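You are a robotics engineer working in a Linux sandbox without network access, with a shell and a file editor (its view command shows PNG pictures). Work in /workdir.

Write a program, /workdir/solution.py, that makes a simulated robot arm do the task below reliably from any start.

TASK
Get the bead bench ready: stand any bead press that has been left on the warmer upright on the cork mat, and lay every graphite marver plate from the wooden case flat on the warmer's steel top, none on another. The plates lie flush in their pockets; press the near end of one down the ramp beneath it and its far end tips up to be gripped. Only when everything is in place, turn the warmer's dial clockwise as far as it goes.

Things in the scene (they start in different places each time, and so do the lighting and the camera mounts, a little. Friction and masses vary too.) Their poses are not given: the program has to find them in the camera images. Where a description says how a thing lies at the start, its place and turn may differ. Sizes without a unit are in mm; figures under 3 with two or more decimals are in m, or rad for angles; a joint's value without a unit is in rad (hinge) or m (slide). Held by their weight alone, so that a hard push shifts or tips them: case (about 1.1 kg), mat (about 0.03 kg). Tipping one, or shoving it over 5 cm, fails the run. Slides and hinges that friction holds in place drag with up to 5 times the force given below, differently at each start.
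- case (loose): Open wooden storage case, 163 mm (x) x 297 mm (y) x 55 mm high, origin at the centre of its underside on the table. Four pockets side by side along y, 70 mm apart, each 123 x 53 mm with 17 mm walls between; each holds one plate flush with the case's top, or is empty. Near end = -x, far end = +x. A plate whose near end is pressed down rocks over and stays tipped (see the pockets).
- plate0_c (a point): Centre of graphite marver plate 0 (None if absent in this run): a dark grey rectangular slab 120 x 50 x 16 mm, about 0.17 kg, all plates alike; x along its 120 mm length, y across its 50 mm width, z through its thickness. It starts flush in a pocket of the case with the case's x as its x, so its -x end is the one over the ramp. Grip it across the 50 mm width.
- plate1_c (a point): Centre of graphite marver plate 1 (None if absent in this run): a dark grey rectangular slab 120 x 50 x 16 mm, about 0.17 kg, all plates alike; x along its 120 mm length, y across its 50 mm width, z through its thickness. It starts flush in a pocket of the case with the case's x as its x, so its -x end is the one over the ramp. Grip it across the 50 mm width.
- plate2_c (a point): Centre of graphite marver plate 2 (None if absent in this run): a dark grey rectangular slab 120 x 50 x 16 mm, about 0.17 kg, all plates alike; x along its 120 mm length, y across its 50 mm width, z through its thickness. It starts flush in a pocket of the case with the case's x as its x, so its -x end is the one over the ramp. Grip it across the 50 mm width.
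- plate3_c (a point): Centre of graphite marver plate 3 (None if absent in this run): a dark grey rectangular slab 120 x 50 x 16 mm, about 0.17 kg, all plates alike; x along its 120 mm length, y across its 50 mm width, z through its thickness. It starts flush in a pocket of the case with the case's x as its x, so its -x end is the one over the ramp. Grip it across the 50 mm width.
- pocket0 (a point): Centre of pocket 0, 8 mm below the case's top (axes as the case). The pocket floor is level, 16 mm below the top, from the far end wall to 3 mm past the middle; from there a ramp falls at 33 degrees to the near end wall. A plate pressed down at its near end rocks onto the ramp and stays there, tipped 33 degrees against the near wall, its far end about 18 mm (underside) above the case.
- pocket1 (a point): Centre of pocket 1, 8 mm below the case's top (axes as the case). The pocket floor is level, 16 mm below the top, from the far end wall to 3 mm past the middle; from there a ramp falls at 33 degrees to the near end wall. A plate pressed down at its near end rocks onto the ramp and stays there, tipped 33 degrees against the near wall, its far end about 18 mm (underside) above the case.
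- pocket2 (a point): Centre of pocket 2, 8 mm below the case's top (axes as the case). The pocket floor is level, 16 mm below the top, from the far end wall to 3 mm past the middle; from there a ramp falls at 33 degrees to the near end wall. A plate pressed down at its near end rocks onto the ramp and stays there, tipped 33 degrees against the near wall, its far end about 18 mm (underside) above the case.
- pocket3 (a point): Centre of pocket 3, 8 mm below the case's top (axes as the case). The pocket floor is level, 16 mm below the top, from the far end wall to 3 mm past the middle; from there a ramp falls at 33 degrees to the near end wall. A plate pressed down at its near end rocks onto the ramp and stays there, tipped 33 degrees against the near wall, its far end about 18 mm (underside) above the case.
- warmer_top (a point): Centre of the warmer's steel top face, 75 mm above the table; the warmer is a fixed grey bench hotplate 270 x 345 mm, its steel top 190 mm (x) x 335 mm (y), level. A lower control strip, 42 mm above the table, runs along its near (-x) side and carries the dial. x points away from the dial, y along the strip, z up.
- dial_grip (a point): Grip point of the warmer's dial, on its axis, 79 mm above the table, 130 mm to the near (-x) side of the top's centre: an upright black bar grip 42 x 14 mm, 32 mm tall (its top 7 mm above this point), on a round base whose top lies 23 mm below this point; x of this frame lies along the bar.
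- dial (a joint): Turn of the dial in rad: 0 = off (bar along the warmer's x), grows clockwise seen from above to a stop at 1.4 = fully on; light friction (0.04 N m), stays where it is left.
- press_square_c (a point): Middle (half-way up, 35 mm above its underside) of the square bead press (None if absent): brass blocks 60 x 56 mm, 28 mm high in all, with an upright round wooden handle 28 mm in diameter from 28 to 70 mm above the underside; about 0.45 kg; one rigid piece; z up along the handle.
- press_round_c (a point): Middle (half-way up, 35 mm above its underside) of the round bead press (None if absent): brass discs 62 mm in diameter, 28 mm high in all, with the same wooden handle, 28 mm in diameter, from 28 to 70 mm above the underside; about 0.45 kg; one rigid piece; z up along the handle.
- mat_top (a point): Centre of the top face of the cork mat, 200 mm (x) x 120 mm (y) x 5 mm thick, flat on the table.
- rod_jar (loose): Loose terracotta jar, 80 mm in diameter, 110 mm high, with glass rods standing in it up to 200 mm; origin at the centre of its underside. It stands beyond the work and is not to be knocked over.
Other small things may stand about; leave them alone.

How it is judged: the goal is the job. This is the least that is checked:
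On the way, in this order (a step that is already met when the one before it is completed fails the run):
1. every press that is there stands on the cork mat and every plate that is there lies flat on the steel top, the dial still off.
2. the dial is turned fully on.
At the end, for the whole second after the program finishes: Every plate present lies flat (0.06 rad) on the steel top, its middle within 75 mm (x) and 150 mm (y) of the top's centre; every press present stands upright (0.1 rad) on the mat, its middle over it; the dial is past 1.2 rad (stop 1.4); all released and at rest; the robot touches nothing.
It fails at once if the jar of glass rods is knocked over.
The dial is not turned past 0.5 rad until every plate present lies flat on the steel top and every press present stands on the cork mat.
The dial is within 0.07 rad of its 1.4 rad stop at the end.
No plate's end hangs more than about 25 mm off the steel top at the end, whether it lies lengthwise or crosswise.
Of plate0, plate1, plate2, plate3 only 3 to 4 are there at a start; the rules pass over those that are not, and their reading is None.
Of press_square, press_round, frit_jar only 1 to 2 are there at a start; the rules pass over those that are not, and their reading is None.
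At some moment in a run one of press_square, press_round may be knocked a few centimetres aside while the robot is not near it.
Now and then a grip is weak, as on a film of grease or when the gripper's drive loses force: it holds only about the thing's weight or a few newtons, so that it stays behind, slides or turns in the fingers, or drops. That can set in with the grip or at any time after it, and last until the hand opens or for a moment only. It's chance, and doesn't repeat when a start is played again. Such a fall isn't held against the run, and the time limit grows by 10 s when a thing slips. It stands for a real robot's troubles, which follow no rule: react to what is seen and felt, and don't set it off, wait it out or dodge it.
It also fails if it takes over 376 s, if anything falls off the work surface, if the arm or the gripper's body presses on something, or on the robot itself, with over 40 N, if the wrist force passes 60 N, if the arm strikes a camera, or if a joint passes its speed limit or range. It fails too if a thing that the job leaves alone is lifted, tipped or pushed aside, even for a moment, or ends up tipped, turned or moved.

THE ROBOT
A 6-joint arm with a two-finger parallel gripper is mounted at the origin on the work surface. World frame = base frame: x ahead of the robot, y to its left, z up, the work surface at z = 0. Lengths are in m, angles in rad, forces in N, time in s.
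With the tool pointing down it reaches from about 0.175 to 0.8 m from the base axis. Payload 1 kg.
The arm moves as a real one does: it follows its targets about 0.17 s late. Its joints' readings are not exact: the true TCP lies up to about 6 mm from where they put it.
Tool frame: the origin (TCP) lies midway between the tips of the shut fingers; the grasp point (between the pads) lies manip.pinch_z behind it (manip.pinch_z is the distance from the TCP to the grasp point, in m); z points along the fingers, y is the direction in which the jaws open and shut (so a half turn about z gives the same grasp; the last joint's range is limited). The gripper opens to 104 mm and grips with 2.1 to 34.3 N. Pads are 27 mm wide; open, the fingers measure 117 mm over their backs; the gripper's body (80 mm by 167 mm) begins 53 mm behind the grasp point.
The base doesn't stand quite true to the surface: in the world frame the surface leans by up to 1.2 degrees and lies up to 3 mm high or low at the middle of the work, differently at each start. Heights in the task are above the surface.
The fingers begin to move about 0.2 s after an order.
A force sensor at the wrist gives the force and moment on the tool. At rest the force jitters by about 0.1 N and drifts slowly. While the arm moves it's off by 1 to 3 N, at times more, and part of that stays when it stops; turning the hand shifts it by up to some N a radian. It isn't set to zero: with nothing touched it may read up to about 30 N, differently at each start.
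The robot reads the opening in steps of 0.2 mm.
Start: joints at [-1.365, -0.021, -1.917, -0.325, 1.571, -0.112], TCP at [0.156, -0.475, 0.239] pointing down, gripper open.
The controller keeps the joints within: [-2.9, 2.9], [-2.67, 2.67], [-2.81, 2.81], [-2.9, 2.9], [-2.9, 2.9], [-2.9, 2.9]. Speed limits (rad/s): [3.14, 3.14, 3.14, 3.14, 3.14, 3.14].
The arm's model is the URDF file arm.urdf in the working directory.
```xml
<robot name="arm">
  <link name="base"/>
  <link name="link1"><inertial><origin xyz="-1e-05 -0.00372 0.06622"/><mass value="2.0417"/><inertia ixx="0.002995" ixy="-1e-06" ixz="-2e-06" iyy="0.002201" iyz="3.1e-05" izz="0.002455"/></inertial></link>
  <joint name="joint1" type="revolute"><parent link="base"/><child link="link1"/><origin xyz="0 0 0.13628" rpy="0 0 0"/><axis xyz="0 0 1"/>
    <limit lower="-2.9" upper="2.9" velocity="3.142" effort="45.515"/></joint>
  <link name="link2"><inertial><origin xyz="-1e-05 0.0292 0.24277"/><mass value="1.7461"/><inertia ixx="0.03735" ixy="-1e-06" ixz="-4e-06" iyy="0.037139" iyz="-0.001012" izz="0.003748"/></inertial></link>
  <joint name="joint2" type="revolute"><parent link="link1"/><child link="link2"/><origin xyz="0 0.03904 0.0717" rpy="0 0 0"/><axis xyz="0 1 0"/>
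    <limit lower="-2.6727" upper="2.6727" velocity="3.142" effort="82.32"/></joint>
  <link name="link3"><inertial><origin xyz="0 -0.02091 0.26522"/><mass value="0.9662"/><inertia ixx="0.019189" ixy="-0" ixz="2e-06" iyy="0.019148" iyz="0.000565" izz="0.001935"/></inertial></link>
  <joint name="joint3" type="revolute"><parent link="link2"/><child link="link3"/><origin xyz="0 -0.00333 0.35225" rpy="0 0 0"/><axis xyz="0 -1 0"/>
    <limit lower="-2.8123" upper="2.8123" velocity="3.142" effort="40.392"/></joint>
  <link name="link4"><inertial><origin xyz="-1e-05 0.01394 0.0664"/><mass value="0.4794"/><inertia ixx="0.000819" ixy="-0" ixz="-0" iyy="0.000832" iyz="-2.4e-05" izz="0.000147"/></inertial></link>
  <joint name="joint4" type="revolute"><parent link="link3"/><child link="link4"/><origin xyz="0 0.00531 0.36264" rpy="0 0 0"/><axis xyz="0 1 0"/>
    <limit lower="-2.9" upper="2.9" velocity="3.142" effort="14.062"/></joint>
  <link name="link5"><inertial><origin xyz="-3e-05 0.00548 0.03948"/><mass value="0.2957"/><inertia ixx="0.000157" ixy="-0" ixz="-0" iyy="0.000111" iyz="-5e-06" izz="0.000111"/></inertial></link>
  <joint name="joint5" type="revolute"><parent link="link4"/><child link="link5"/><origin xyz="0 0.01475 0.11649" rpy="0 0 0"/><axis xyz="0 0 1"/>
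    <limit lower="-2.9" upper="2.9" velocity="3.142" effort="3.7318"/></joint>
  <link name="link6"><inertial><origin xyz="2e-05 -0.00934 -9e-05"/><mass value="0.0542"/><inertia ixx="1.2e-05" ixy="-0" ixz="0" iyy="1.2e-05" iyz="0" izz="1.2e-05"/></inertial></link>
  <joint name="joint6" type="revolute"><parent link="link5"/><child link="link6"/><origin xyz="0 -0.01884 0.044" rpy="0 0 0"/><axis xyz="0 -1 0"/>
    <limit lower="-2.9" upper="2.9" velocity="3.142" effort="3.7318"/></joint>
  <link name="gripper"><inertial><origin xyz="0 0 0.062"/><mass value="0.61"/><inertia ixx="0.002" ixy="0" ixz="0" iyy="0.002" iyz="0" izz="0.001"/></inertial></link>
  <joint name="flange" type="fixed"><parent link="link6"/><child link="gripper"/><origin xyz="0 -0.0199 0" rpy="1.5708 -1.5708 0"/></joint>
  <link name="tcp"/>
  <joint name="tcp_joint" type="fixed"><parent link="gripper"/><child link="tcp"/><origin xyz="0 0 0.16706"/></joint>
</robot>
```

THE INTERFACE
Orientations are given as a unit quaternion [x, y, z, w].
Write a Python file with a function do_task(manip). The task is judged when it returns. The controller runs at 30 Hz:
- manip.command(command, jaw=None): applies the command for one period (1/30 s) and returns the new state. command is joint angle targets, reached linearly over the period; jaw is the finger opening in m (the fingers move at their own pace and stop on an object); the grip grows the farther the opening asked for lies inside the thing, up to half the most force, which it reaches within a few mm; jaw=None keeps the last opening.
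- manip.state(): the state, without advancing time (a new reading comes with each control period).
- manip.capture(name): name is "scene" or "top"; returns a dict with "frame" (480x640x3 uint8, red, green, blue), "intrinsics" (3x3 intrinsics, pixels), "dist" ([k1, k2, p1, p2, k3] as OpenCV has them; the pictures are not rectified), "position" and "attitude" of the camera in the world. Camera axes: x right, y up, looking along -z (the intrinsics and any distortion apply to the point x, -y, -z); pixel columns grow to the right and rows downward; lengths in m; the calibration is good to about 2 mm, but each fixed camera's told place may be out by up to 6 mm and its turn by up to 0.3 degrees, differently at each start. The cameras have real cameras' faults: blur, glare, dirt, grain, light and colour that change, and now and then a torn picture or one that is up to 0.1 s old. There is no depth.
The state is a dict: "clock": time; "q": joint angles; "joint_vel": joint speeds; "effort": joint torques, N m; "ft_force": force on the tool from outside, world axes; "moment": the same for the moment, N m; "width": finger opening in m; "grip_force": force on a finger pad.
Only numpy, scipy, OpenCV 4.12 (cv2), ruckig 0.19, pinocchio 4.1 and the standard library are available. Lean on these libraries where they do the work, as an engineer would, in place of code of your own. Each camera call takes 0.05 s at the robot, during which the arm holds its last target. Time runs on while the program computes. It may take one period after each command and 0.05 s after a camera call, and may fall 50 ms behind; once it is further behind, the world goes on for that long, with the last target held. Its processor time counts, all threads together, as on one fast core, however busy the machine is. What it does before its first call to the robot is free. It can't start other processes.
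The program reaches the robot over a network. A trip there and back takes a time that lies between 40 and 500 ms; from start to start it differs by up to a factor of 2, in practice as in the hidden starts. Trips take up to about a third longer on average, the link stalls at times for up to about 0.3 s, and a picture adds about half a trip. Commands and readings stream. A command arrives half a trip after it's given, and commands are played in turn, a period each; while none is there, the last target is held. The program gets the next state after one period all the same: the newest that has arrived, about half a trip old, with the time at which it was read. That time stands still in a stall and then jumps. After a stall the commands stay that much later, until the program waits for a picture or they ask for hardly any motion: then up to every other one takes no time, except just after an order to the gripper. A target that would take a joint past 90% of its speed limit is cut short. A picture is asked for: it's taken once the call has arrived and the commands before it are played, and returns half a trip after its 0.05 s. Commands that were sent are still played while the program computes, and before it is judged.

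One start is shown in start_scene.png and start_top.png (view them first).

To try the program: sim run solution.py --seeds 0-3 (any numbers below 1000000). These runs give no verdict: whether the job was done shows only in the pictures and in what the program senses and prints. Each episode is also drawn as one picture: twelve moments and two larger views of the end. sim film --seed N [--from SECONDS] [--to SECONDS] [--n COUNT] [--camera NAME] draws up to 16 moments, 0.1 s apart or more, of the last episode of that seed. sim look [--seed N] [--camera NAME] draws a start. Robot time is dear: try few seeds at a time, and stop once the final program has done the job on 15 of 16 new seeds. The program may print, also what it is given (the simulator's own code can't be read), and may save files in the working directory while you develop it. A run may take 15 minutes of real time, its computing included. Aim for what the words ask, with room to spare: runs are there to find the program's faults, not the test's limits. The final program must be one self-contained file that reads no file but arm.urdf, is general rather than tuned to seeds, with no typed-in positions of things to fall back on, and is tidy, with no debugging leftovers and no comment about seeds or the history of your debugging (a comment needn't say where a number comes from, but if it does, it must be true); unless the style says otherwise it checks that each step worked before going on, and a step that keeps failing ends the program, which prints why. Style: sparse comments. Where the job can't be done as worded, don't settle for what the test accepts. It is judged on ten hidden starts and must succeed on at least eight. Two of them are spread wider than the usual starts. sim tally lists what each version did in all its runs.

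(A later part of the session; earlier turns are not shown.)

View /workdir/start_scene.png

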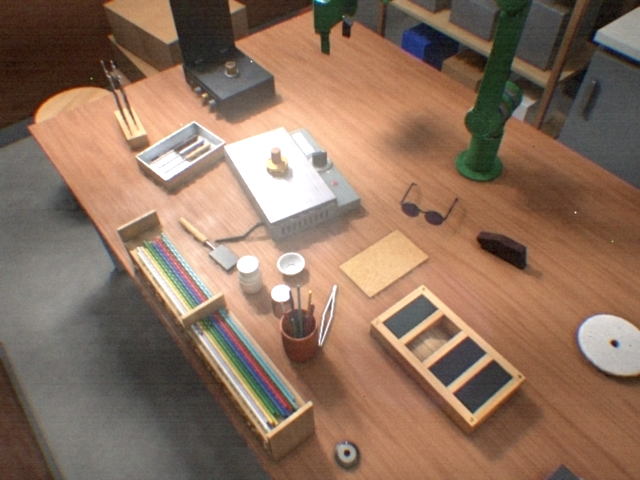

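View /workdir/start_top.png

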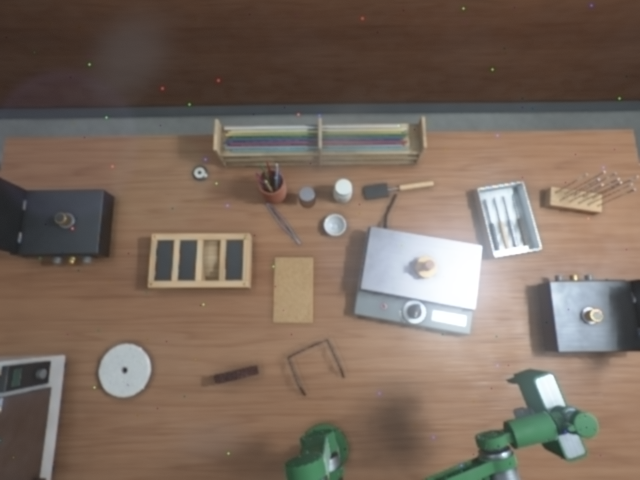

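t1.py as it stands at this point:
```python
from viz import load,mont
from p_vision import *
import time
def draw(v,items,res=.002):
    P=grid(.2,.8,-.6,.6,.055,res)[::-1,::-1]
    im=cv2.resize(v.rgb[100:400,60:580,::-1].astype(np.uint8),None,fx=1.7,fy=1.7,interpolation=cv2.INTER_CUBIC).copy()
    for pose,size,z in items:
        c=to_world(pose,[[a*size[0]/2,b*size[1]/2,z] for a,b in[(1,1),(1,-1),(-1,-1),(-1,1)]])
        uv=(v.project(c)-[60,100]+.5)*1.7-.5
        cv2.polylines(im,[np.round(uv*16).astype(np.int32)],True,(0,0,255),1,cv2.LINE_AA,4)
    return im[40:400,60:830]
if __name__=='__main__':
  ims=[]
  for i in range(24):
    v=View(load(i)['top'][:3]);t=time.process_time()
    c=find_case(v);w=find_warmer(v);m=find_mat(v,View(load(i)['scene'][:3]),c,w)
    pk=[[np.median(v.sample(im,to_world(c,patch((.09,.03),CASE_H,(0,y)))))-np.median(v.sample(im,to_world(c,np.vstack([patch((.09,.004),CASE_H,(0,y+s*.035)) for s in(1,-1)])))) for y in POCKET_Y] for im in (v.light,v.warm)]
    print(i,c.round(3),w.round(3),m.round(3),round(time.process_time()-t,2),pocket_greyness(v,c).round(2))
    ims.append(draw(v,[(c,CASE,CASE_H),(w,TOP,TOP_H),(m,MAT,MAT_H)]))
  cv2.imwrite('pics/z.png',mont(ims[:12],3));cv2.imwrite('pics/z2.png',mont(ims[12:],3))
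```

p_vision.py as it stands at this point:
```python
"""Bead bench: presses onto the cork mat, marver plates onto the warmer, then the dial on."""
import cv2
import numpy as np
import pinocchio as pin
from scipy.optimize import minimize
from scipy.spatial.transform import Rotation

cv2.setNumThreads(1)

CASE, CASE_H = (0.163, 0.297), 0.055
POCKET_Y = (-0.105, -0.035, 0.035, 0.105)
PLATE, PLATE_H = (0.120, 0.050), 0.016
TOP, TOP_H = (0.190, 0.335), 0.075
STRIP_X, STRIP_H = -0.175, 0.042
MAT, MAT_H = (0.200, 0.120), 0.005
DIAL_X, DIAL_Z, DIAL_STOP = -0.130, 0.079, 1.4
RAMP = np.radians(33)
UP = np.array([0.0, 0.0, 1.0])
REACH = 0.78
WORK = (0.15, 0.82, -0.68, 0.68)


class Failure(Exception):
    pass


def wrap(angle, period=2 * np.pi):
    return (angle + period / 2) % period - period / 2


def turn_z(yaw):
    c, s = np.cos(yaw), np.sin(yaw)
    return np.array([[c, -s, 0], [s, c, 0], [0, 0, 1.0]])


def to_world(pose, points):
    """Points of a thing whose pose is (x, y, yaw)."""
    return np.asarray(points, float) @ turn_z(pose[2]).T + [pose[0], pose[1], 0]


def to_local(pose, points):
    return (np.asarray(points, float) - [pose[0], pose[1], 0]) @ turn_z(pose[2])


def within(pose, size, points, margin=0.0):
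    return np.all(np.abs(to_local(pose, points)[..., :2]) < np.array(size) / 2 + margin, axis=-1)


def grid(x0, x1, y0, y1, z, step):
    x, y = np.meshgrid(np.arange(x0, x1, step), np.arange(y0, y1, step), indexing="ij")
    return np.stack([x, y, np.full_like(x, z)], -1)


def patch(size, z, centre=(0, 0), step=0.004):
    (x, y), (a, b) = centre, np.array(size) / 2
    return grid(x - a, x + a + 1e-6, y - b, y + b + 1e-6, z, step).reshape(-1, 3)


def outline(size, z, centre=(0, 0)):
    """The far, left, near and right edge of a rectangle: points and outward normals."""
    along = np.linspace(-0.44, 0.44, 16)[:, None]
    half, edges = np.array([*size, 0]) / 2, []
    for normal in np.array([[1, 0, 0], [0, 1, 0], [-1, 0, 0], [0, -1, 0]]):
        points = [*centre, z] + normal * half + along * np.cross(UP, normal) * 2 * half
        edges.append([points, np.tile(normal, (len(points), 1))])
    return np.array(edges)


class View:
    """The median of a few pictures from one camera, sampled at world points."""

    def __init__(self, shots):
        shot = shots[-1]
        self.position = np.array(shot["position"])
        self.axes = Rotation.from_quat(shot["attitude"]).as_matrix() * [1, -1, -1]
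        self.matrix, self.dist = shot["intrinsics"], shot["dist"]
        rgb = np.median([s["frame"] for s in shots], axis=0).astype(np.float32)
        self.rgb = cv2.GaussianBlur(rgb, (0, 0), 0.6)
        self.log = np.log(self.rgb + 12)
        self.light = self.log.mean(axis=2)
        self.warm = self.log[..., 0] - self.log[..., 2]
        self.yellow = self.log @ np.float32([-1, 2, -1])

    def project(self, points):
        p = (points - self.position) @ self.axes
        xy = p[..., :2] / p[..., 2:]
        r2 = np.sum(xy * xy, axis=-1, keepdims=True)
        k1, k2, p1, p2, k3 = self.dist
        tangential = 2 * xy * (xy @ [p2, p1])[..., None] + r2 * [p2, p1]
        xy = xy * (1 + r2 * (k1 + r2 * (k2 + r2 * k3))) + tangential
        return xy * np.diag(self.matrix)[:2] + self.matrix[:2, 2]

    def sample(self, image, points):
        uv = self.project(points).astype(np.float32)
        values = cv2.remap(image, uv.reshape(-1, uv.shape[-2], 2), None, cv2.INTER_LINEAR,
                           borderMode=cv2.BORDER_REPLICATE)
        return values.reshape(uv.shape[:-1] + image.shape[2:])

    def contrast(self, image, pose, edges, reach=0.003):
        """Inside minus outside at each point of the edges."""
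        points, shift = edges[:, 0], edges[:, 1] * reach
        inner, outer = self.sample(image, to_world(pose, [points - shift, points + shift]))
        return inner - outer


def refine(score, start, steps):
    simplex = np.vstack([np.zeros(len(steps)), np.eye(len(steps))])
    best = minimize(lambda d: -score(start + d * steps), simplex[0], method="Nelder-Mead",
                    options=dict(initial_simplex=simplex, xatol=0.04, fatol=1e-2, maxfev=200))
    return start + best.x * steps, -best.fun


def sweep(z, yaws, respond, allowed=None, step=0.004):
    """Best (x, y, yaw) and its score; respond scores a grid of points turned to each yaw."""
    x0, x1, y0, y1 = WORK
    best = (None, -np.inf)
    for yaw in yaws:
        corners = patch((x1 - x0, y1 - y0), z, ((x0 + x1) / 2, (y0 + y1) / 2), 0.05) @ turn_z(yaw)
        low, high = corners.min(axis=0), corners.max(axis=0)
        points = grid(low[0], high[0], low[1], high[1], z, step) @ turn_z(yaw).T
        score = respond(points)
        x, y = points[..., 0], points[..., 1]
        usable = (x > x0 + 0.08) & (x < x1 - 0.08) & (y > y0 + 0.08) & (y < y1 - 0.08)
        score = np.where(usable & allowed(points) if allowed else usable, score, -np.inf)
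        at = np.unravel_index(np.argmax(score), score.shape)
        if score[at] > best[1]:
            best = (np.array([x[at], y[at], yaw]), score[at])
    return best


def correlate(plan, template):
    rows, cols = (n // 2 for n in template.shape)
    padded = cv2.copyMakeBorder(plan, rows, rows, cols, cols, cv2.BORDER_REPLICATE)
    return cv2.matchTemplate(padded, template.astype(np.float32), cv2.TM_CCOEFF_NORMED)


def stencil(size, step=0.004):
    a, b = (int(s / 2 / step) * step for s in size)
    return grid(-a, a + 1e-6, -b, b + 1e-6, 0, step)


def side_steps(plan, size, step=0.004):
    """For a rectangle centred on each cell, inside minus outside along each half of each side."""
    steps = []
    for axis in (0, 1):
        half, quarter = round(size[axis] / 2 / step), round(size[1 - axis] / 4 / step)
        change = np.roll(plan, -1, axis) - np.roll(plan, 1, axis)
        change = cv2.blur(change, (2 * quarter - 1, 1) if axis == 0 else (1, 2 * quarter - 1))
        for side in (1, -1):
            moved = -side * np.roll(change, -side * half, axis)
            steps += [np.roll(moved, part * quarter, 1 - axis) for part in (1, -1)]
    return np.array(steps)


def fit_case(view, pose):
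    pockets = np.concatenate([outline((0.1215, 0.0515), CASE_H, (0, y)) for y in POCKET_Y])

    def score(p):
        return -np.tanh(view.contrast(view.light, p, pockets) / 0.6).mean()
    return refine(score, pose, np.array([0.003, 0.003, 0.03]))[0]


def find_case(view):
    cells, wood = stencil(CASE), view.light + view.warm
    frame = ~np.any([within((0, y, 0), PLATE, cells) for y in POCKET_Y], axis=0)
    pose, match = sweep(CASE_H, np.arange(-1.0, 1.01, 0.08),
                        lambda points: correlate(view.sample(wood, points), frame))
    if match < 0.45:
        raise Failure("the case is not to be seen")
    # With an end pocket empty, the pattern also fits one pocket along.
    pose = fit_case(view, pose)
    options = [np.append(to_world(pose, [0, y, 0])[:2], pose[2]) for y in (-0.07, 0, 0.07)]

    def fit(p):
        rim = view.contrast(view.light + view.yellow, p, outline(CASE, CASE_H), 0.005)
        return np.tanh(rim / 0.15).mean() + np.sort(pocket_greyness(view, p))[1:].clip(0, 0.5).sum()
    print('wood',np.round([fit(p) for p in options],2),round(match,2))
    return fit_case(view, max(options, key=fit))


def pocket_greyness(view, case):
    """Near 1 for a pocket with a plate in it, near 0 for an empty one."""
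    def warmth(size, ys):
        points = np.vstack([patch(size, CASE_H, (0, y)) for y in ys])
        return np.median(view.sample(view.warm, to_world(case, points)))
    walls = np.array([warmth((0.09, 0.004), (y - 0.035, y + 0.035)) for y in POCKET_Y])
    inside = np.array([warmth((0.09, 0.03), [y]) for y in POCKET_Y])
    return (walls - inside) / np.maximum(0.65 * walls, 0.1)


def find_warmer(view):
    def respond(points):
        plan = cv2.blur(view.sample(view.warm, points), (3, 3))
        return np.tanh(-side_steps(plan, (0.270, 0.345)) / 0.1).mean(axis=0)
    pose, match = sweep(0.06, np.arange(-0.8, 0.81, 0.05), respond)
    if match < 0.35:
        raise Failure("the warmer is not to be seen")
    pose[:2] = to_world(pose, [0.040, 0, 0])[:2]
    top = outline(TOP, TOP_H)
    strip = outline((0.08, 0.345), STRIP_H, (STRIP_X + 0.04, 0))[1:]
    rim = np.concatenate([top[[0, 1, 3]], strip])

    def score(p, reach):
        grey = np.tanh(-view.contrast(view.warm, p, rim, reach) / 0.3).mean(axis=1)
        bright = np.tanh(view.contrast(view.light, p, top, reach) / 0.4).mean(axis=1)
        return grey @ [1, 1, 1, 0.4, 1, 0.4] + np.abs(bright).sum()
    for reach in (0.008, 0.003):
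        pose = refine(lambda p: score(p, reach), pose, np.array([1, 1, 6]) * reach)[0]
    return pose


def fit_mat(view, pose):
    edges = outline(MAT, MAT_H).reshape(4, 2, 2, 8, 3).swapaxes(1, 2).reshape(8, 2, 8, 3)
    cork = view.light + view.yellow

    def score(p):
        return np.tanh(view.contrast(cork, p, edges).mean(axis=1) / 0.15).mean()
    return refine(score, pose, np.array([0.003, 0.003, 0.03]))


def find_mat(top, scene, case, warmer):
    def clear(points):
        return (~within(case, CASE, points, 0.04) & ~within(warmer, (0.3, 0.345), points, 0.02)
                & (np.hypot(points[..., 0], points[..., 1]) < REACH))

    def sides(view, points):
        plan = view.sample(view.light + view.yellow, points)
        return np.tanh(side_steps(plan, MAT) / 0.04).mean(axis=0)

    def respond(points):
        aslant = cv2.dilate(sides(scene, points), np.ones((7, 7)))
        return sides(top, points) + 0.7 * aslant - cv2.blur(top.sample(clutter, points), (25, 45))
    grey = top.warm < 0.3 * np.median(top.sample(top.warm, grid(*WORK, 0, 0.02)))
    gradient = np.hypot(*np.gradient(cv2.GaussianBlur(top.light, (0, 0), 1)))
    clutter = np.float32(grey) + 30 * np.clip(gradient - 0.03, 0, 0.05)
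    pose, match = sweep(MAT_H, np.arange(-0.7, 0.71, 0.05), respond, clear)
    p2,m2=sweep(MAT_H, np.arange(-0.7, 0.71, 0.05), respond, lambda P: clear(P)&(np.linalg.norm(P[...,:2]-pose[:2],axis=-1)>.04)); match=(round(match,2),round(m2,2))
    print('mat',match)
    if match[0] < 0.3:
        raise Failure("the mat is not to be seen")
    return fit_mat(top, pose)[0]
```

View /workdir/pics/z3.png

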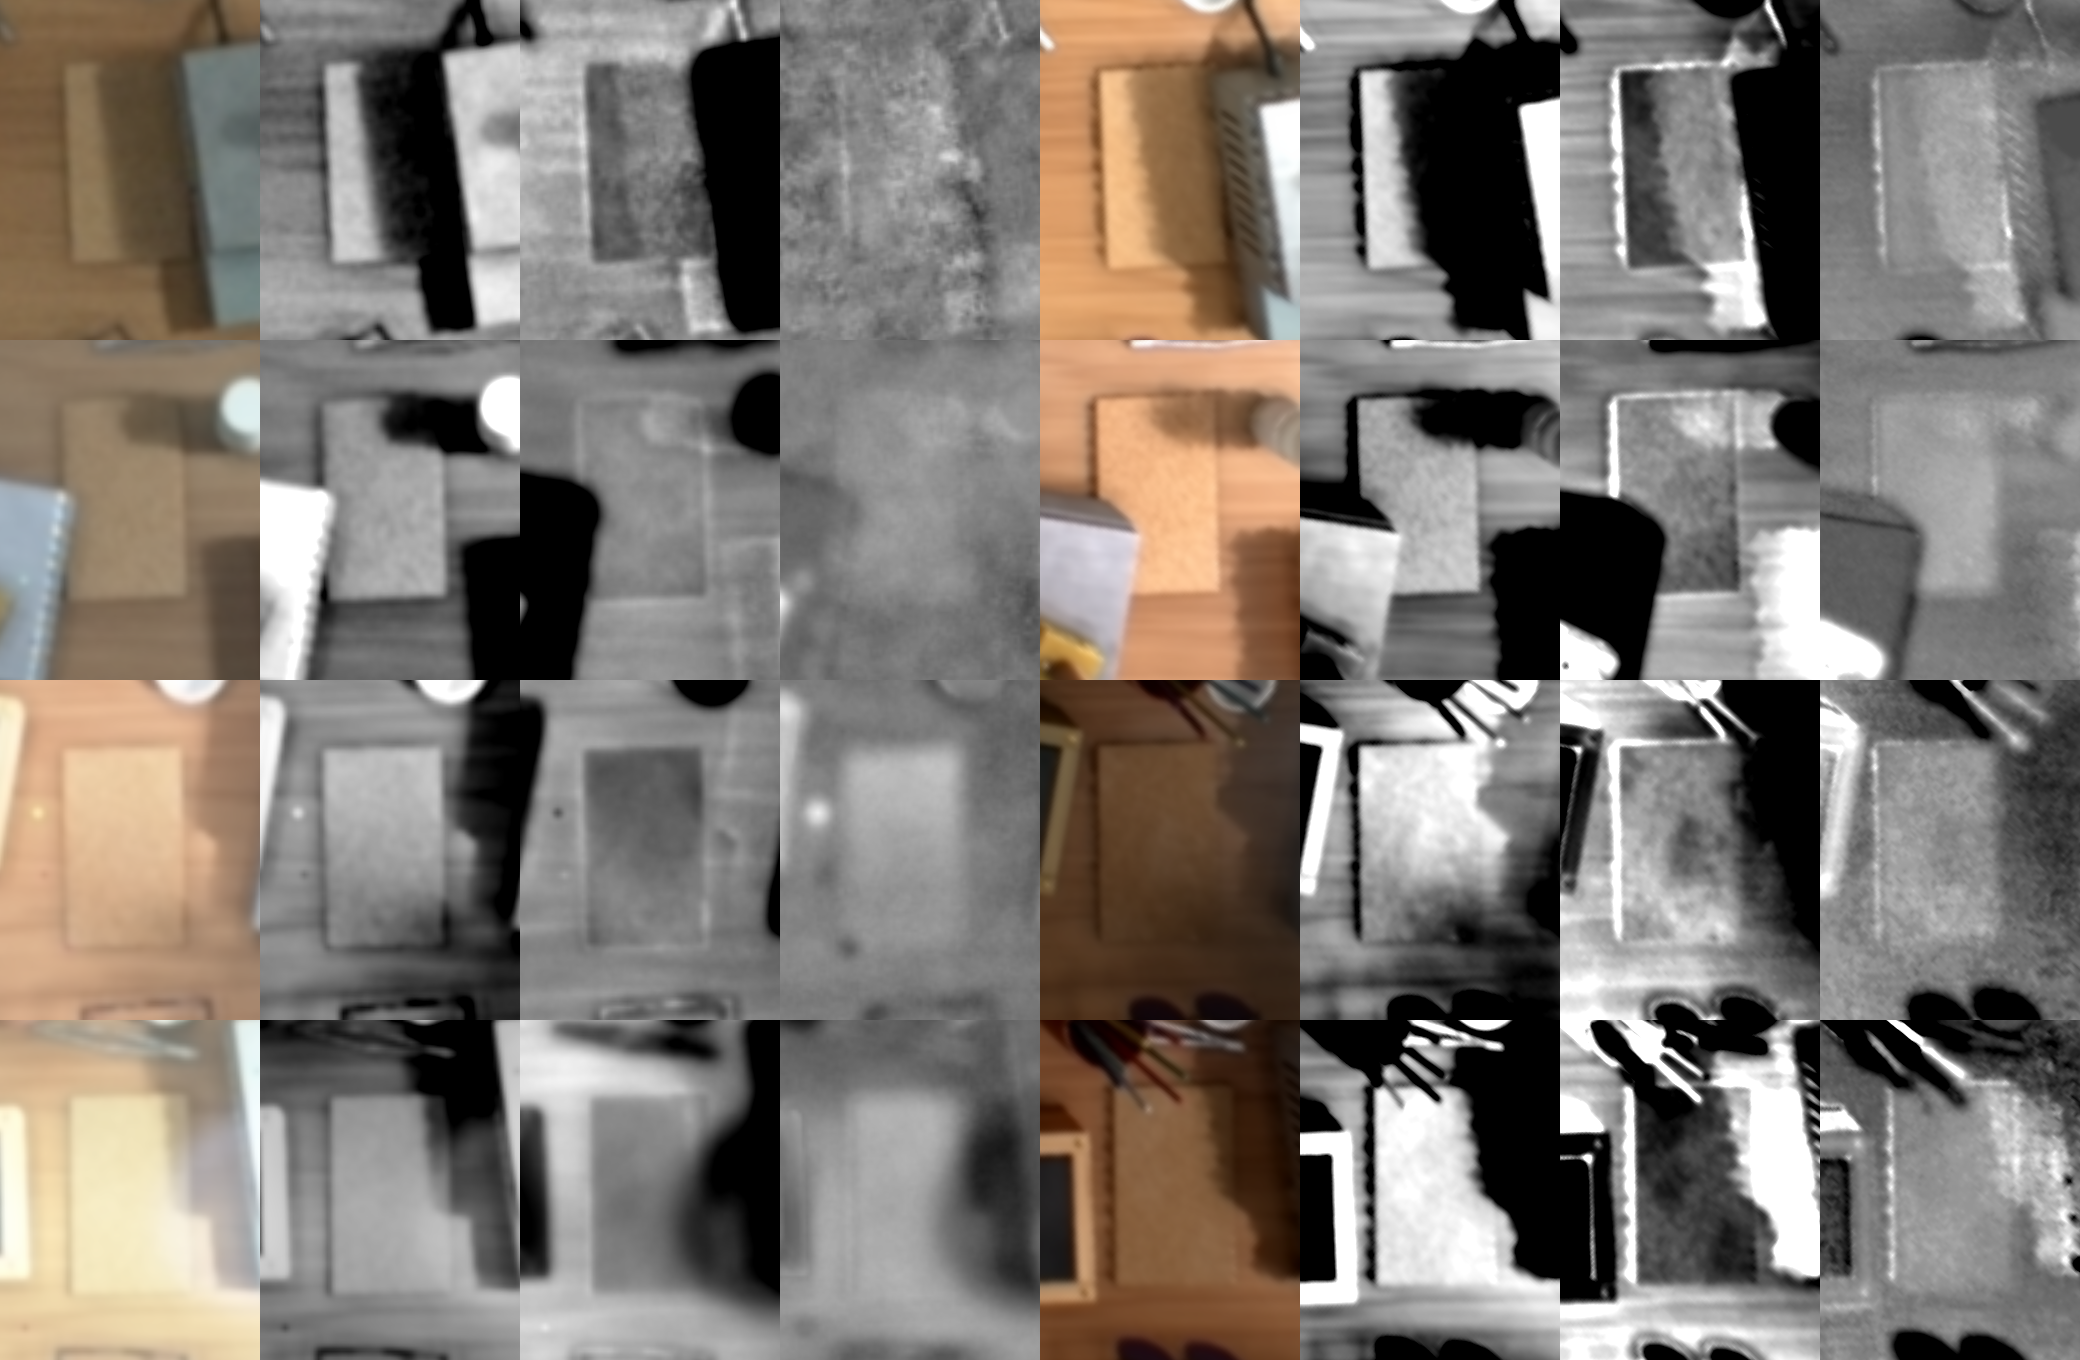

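```bash
cd /workdir; python - <<'E'
s=open('p_vision.py').read()
a=s.index("def side_steps"); b=s.index("def fit_case")
s=s[:a]+'''def box_edges(plan, size, scale, hidden=0.0, step=0.004):
    """For a rectangle centred on each cell, the share of its outline where the plan drops outward."""
    slopes = [np.roll(plan, -1, axis) - np.roll(plan, 1, axis) for axis in (0, 1)]
    total = 0
    for axis in (0, 1):
        half, length = round(size[axis] / 2 / step), 2 * int(size[1 - axis] / 2 / step) - 1
        for side in (1, -1):
            edge = np.clip((-side * slopes[axis] - np.abs(slopes[1 - axis])) / scale, 0, 1)
            edge = cv2.blur(edge * (1 - hidden) + 0.35 * hidden, (length, 1) if axis == 0 else (1, length))
            total = total + np.roll(edge, -side * half, axis) * length
    return total * step / (2 * sum(size))


'''+s[b:]
s=s.replace("np.tanh(-side_steps(plan, (0.270, 0.345)) / 0.1).mean(axis=0)","box_edges(-plan, (0.270, 0.345), 0.08)")
s=s.replace("    if match < 0.35:","    print('warm',match)\n    if match < 0.35:")
s=s.replace('''    def contrast(self''','''    def silhouette(self, points):
        mask = np.zeros(self.light.shape, np.float32)
        hull = cv2.convexHull(np.round(self.project(points)).astype(np.int32))
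        return cv2.fillConvexPoly(mask, hull, 1.0)

    def contrast(self''')
s=s.replace('''def outline(''','''def block(pose, size, low, high, centre=0.0):
    return to_world(pose, [[centre + a * size[0] / 2, b * size[1] / 2, z]
                           for a in (1, -1) for b in (1, -1) for z in (low, high)])


def outline(''')
a=s.index("    def sides(view, points)"); b=s.index("    pose, match = sweep(MAT_H")
s=s[:a]+'''    def layers(view):
        hidden = view.silhouette(block(case, np.add(CASE, 0.02), 0, CASE_H))
        hidden += view.silhouette(block(warmer, (0.29, 0.36), 0, TOP_H, -0.04))
        return cv2.merge([view.light + 0.5 * view.yellow, hidden.clip(0, 1)])

    def sides(view, image, points):
        cork, hidden = cv2.split(view.sample(image, points))
        return box_edges(cork, MAT, 0.07, hidden)

    def respond(points):
        second = cv2.dilate(sides(scene, aslant, points), np.ones((7, 7)))
        return sides(top, above, points) + 0.5 * second - cv2.blur(top.sample(grey, points), (25, 45))
    above, aslant = layers(top), layers(scene)
    grey = np.float32(top.warm < 0.3 * np.median(top.sample(top.warm, grid(*WORK, 0, 0.02))))
'''+s[b:]
s=s.replace("match=(round(match,2),round(m2,2))","match=np.round([match,m2],2)")
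s=s.replace("return fit_mat(top, pose)[0]","return pose")
a=s.index("def fit_mat"); b=s.index("def find_mat"); s=s[:a]+s[b:]
open('p_vision.py','w').write(s)
E
python t1.py | paste - - - - | cut -f2,3,4
```

```text
warm 0.9594685	mat [1.45 0.86]	0 [ 0.413 -0.298 -0.292] [ 0.512  0.277 -0.046] [ 0.474 -0.004  0.   ] 2.51 [ 2.7   2.75 -0.11  2.74]
warm 0.9079255	mat [1.35 0.87]	1 [0.411 0.246 0.065] [ 0.516 -0.282 -0.013] [ 0.478 -0.032  0.   ] 2.28 [2.42 2.3  1.76 2.24]
warm 0.96750355	mat [0.91 0.72]	2 [ 0.468  0.291 -0.124] [ 0.514 -0.268  0.15 ] [ 0.49  -0.039  0.05 ] 2.3 [1.75 0.   1.68 1.71]
warm 0.95478874	mat [1.18 0.79]	3 [ 0.534 -0.309 -0.187] [ 0.521  0.271 -0.137] [ 0.522 -0.04   0.   ] 2.2 [1.6  1.55 1.63 1.73]
warm 0.9505706	mat [1.19 0.69]	4 [ 0.417 -0.396 -0.176] [0.519 0.291 0.018] [ 0.462 -0.112  0.   ] 2.31 [ 2.72  2.79 -0.12  3.2 ]
warm 0.95272034	mat [1.03 0.71]	5 [ 0.462 -0.262  0.081] [ 0.501  0.268 -0.168] [0.571 0.033 0.05 ] 2.4 [2.16 2.16 2.16 2.29]
warm 0.9364913	mat [1.29 0.82]	6 [ 0.589 -0.236  0.246] [ 0.538  0.281 -0.067] [ 0.442  0.026 -0.05 ] 2.25 [1.68 1.58 1.76 1.66]
warm 0.95577013	mat [1.45 0.89]	7 [ 0.412 -0.39  -0.192] [ 0.512  0.265 -0.117] [ 0.522 -0.104  0.   ] 2.32 [1.78 1.76 1.74 1.71]
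warm 0.9606903	mat [1.36 0.77]	8 [ 0.459 -0.266  0.216] [0.517 0.278 0.004] [0.532 0.011 0.05 ] 2.32 [ 1.85 -0.59  1.88  1.95]
warm 0.9579688	mat [1.28 0.75]	9 [0.533 0.297 0.344] [ 0.529 -0.273  0.058] [ 0.58  -0.029 -0.05 ] 2.41 [1.96 2.16 2.   1.91]
warm 0.962106	mat [1.34 0.9 ]	10 [0.392 0.252 0.396] [ 0.526 -0.276  0.019] [ 0.506 -0.004  0.   ] 2.37 [1.75 0.08 1.74 1.75]
warm 0.96392715	mat [1.39 0.84]	11 [ 0.415 -0.343 -0.292] [0.529 0.291 0.006] [0.482 0.012 0.   ] 2.41 [ 1.62 -0.16  1.61  1.6 ]
warm 0.7303389	mat [1.16 0.8 ]	12 [0.408 0.252 0.037] [ 0.508 -0.277  0.142] [ 0.416 -0.002  0.05 ] 2.3 [1.39 1.48 1.24 1.53]
warm 0.95010424	mat [1.37 0.88]	13 [ 0.522 -0.275  0.354] [0.529 0.285 0.067] [ 0.446 -0.008  0.   ] 2.35 [1.67 1.79 1.95 0.11]
warm 0.9523319	mat [1.29 0.74]	14 [ 0.514 -0.314  0.1  ] [ 0.506  0.278 -0.035] [ 0.554 -0.016  0.   ] 2.41 [0.07 2.62 2.79 2.74]
warm 0.95830536	mat [1.23 0.8 ]	15 [ 0.424 -0.276 -0.284] [ 0.506  0.269 -0.095] [ 0.542 -0.024  0.   ] 2.37 [-0.05  1.86  1.97  1.92]
warm 0.9591998	mat [1.32 0.77]	16 [ 0.412  0.386 -0.141] [ 0.51  -0.288 -0.014] [0.506 0.096 0.   ] 2.33 [1.38 1.33 1.24 1.24]
warm 0.9581212	mat [1.46 0.94]	17 [ 0.462 -0.296  0.132] [ 0.526  0.279 -0.061] [ 0.422 -0.004  0.   ] 2.4 [2.34 2.42 2.62 2.58]
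warm 0.93816966	mat [1.01 0.77]	18 [ 0.554  0.314 -0.171] [ 0.524 -0.269 -0.189] [0.474 0.056 0.   ] 2.36 [2.35 2.19 2.24 2.17]
warm 0.9628602	mat [1.21 0.79]	19 [ 0.407 -0.316 -0.321] [0.519 0.291 0.178] [ 0.474 -0.06   0.   ] 2.34 [1.73 1.76 1.71 1.69]
warm 0.83705235	mat [1.37 0.81]	20 [ 0.493  0.309 -0.07 ] [ 0.513 -0.297  0.106] [0.466 0.    0.   ] 2.31 [0.12 3.17 2.97 2.99]
warm 0.94379175	mat [1.36 0.87]	21 [0.515 0.388 0.534] [ 0.543 -0.279 -0.122] [0.438 0.096 0.   ] 2.36 [-0.04  1.51  1.5   1.28]
warm 0.91410816	mat [1.41 0.89]	22 [0.437 0.245 0.257] [ 0.509 -0.285  0.133] [ 0.514 -0.012  0.   ] 2.51 [1.43 1.81 1.85 1.81]
warm 0.7884057	mat [1.45 0.87]	23 [0.391 0.272 0.113] [ 0.505 -0.286  0.13 ] [ 0.445  0.002 -0.05 ] 2.27 [ 1.56 -0.2   1.54  1.55]
```

```bash
cd /workdir; sed -i "/print('wood'/d; /print('warm'/d; /print('mat'/d; /p2,m2=/d; s/if match\[0\] < 0.3:/if match < 0.6:/" p_vision.py
cat > p_arm.py <<'E'


DT = 1 / 30


def hand(yaw, tilt=0.0):
    """Tool axes pointing down, jaws across the yaw; tilt swings the fingers towards the yaw."""
    c, s = np.cos(tilt), np.sin(tilt)
    return turn_z(yaw) @ np.array([[-c, 0, s], [0, 1, 0], [-s, 0, -c]])


class Arm:
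    def __init__(self, manip):
        self.manip = manip
        self.model = pin.buildModelFromUrdf("arm.urdf")
        self.data, self.tcp = self.model.createData(), self.model.getFrameId("tcp")
        self.state = manip.state()
        self.q = np.array(self.state["q"])
        self.p, self.axes = self.forward(self.q)
        self.sag = np.zeros(6)
        self.jaw = None

    def forward(self, q):
        pin.framesForwardKinematics(self.model, self.data, np.asarray(q))
        pose = self.data.oMf[self.tcp]
        return pose.translation.copy(), pose.rotation.copy()

    def inverse(self, p, axes, q):
        for _ in range(30):
            at, turn = self.forward(q)
            error = np.concatenate([p - at, pin.log3(axes @ turn.T)])
            if np.linalg.norm(error) < 1e-5:
                return q
            jacobian = pin.computeFrameJacobian(self.model, self.data, q, self.tcp, pin.LOCAL_WORLD_ALIGNED)
            q = q + np.clip(np.linalg.lstsq(jacobian, error, rcond=1e-3)[0], -0.3, 0.3)
        raise Failure(f"{p.round(3)} is out of reach")

    @property
    def at(self):
        return self.forward(self.state["q"])[0]

    def step(self, p=None, axes=None):
        p, axes = self.p if p is None else p, self.axes if axes is None else axes
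        self.q = self.inverse(p, axes, self.q)
        self.p, self.axes = np.array(p), axes
        self.state = self.manip.command(self.q + self.sag, self.jaw)

    def hold(self, seconds):
        states = []
        for _ in range(round(seconds / DT)):
            self.step()
            states.append(self.state)
        return states

    def move(self, p, axes=None, speed=0.3):
        start, first = self.p, self.axes
        swing = pin.log3((first if axes is None else axes) @ first.T)
        distance, angle = np.linalg.norm(p - start), np.linalg.norm(swing)
        seconds = max(1.5 * distance / speed, np.sqrt(6 * distance / 1.0), angle / 0.9, np.sqrt(angle), 0.15)
        for t in np.linspace(0, 1, int(seconds / DT) + 2)[1:]:
            s = t * t * (3 - 2 * t)
            self.step(start + s * (p - start), pin.exp3(s * swing) @ first)
E
cat > devlog.py <<'E'


import pickle as _pk, time as _tm
class _Log:
    def __init__(s,m): s.m=m; s.pinch_z=m.pinch_z; s.rows=[]; s.shots=[]; s.marks=[]; s.t=0
    def state(s): return s.m.state()
    def command(s,q,jaw=None):
        r=s.m.command(q,jaw); s.t=r['clock']; s.rows.append((np.array(q),jaw,r)); return r
    def capture(s,n):
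        r=s.m.capture(n); s.shots.append((s.t,n,r)); return r
_inner=do_task; _L=None; _print=print
def print(*a):
    if _L: _L.marks.append((len(_L.rows),' '.join(map(str,a))))
    _print('%6.1f'%(_L.t if _L else 0),*a)
def dbg(*a): print(*[np.round(x,4).tolist() if isinstance(x,(np.ndarray,float,np.floating)) else x for x in a])
def do_task(manip):
    global _L
    _L=_Log(manip); name='data/run_%d.pkl'%(_tm.time_ns()//1000%10**10); _print(name)
    try: _inner(_L)
    finally: _pk.dump((_L.rows,_L.shots,_L.marks),open(name,'wb'))
E
cat > e1.py <<'E'

def do_task(manip):
    arm=Arm(manip); print(arm.axes.round(2))
    top=View([manip.capture('top') for _ in range(3)])
    case=find_case(top); g=pocket_greyness(top,case); y=POCKET_Y[int(np.argmax(g))]
    yaw=case[2]; dbg(case,g)
    R=hand(yaw,RAMP)
    if R[:,1]@arm.axes[:,1]<0 and 0: R=R@turn_z(np.pi)
    arm.jaw=0
    arm.move(np.array([.3,-.3,.24]),hand(0))
    arm.move(to_world(case,[.04,y,.2]),R)
    arm.move(to_world(case,[.04,y,.085]),R)
    def touch(d,dist,v):
        f0=np.mean([s['ft_force'] for s in arm.hold(.8)[-5:]],0); p0=arm.p
        dbg('start',arm.p,arm.at-arm.p,arm.state['q']-arm.q,arm.q)
        for k in range(int(dist/v/DT)):
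            arm.step(p0+d*v*DT*k)
            if -(arm.state['ft_force']-f0)@d>5: break
        dbg('hit',to_local(case,arm.p),to_local(case,arm.at)); arm.hold(.7); dbg('held',to_local(case,arm.at),arm.state['ft_force']-f0)
    touch(-UP,.04,.01)
    arm.move(arm.p+UP*.015); arm.move(to_world(case,[-.021,y,arm.p[2]]))
    touch(-UP,.045,.01)
    arm.move(arm.p-R[:,2]*.05); arm.hold(.5)
    [manip.capture(n) for n in('top','scene')]
    arm.move(np.array([.22,0,.25]),hand(0)); arm.hold(.5)
    [manip.capture(n) for n in('top','scene')]
E
cat p_vision.py p_arm.py e1.py devlog.py > dev.py; sim run dev.py --seeds 0
```

```text
seed 0: ran (20.83 s, 0.3 s of it while the program computed)
  peaks (forces smoothed over 0.04 s; joint_speed as a share of its limit): {'wrist_N': 17.74, 'joint_speed': 0.9}
  printed:
    data/run_9720262788.pkl
       0.0 [[ 0.31 -0.95 -0.  ]
     [-0.95 -0.31  0.01]
     [-0.01 -0.   -1.  ]]
       0.0 [0.4114, 0.2457, 0.0649] [2.428999900817871, 2.291100025177002, 1.770799994468689, 2.2421000003814697]
       7.1 start [0.4581, 0.1435, 0.085] [-0.0, 0.0003, 0.0003] [0.0005, -0.0011, -0.0, 0.0007, 0.0001, -0.39] [0.2244, 0.4517, -2.4702, -1.9212, 1.4841, 3.2758]
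       9.3 hit [0.04, -0.105, 0.0633] [0.0407, -0.105, 0.0687]
      10.0 held [0.0419, -0.105, 0.0683] [-6.8196, -1.16, 12.6707]
      11.7 start [0.3972, 0.1396, 0.0783] [0.0003, 0.0, 0.0] [-0.0002, 0.0001, 0.0009, 0.0007, 0.0001, -0.4166] [0.2559, 0.4412, -2.6346, -2.0726, 1.4672, 3.3023]
      14.9 hit [-0.021, -0.105, 0.0467] [-0.0207, -0.105, 0.0524]
      15.6 held [-0.0194, -0.1052, 0.0522] [-8.2654, -1.4911, 15.3102]
seed 0 drawn, picture: /workdir/pics/film_25_0.png
1 run
```

```bash
cd /workdir; cat > plot.py <<'E'
import sys,pickle,glob,os,numpy as np,cv2
import pinocchio as pin
M=pin.buildModelFromUrdf('arm.urdf');D=M.createData();T=M.getFrameId('tcp')
def fk(q): pin.framesForwardKinematics(M,D,np.array(q)); return D.oMf[T].translation.copy()
def load(n=None): return pickle.load(open(glob.glob('data/run_*%s*'%n)[0] if n and n!='-' else max(glob.glob('data/run_*'),key=os.path.getmtime),'rb'))
def panel(t,Y,name,W=1800,H=230):
    im=np.full((H,W,3),255,np.uint8);Y=np.array(Y,float).reshape(len(t),-1);lo,hi=Y.min(),Y.max()+1e-9
    X=(t-t[0])/(t[-1]-t[0])*(W-70)+60
    st=max(1,int((t[-1]-t[0])/30))
    for s in range(int(t[0])+1,int(t[-1])+1,st):
        x=int((s-t[0])/(t[-1]-t[0])*(W-70)+60);cv2.line(im,(x,0),(x,H),(225,225,225));cv2.putText(im,str(s),(x,H-3),0,.4,(0,0,0))
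    for v in np.linspace(lo,hi,5):
        y=int(H-15-(v-lo)/(hi-lo)*(H-30));cv2.line(im,(60,y),(W,y),(225,225,225));cv2.putText(im,'%.3g'%v,(0,y+4),0,.4,(0,0,0))
    for k in range(Y.shape[1]):
        cv2.polylines(im,[np.stack([X,H-15-(Y[:,k]-lo)/(hi-lo)*(H-30)],1).astype(np.int32)],False,[(0,0,255),(0,160,0),(255,0,0),(0,0,0),(200,0,200),(0,170,200)][k],1,cv2.LINE_AA)
    cv2.putText(im,name,(70,14),0,.5,(0,0,0));return im
if __name__=='__main__':
    rows,shots,marks=load(sys.argv[1] if len(sys.argv)>1 else None)
    a,b=(float(sys.argv[2]),float(sys.argv[3])) if len(sys.argv)>2 else (0,1e9)
    rows=[r for r in rows if a<=r[2]['clock']<=b]; S=[r[2] for r in rows]; t=np.array([s['clock'] for s in S]); g=lambda k:np.array([s[k] for s in S])
    P=np.array([fk(q) for q in g('q')]);C=np.array([fk(r[0]) for r in rows])
    cv2.imwrite('pics/plot.png',np.vstack([panel(t,np.c_[P[:,2],C[:,2]]*1e3,'z meas,cmd'),panel(t,np.clip((P-C)*1e3,-10,10),'meas-cmd'),panel(t,g('ft_force')-g('ft_force')[0],'F'),panel(t,g('moment')-g('moment')[0],'M'),panel(t,np.c_[g('width')*1e3,g('grip_force')],'width,grip'),panel(t,g('joint_vel'),'qd')]))
E
python plot.py
```

View /workdir/pics/plot.png

View /workdir/pics/film_25_0.png

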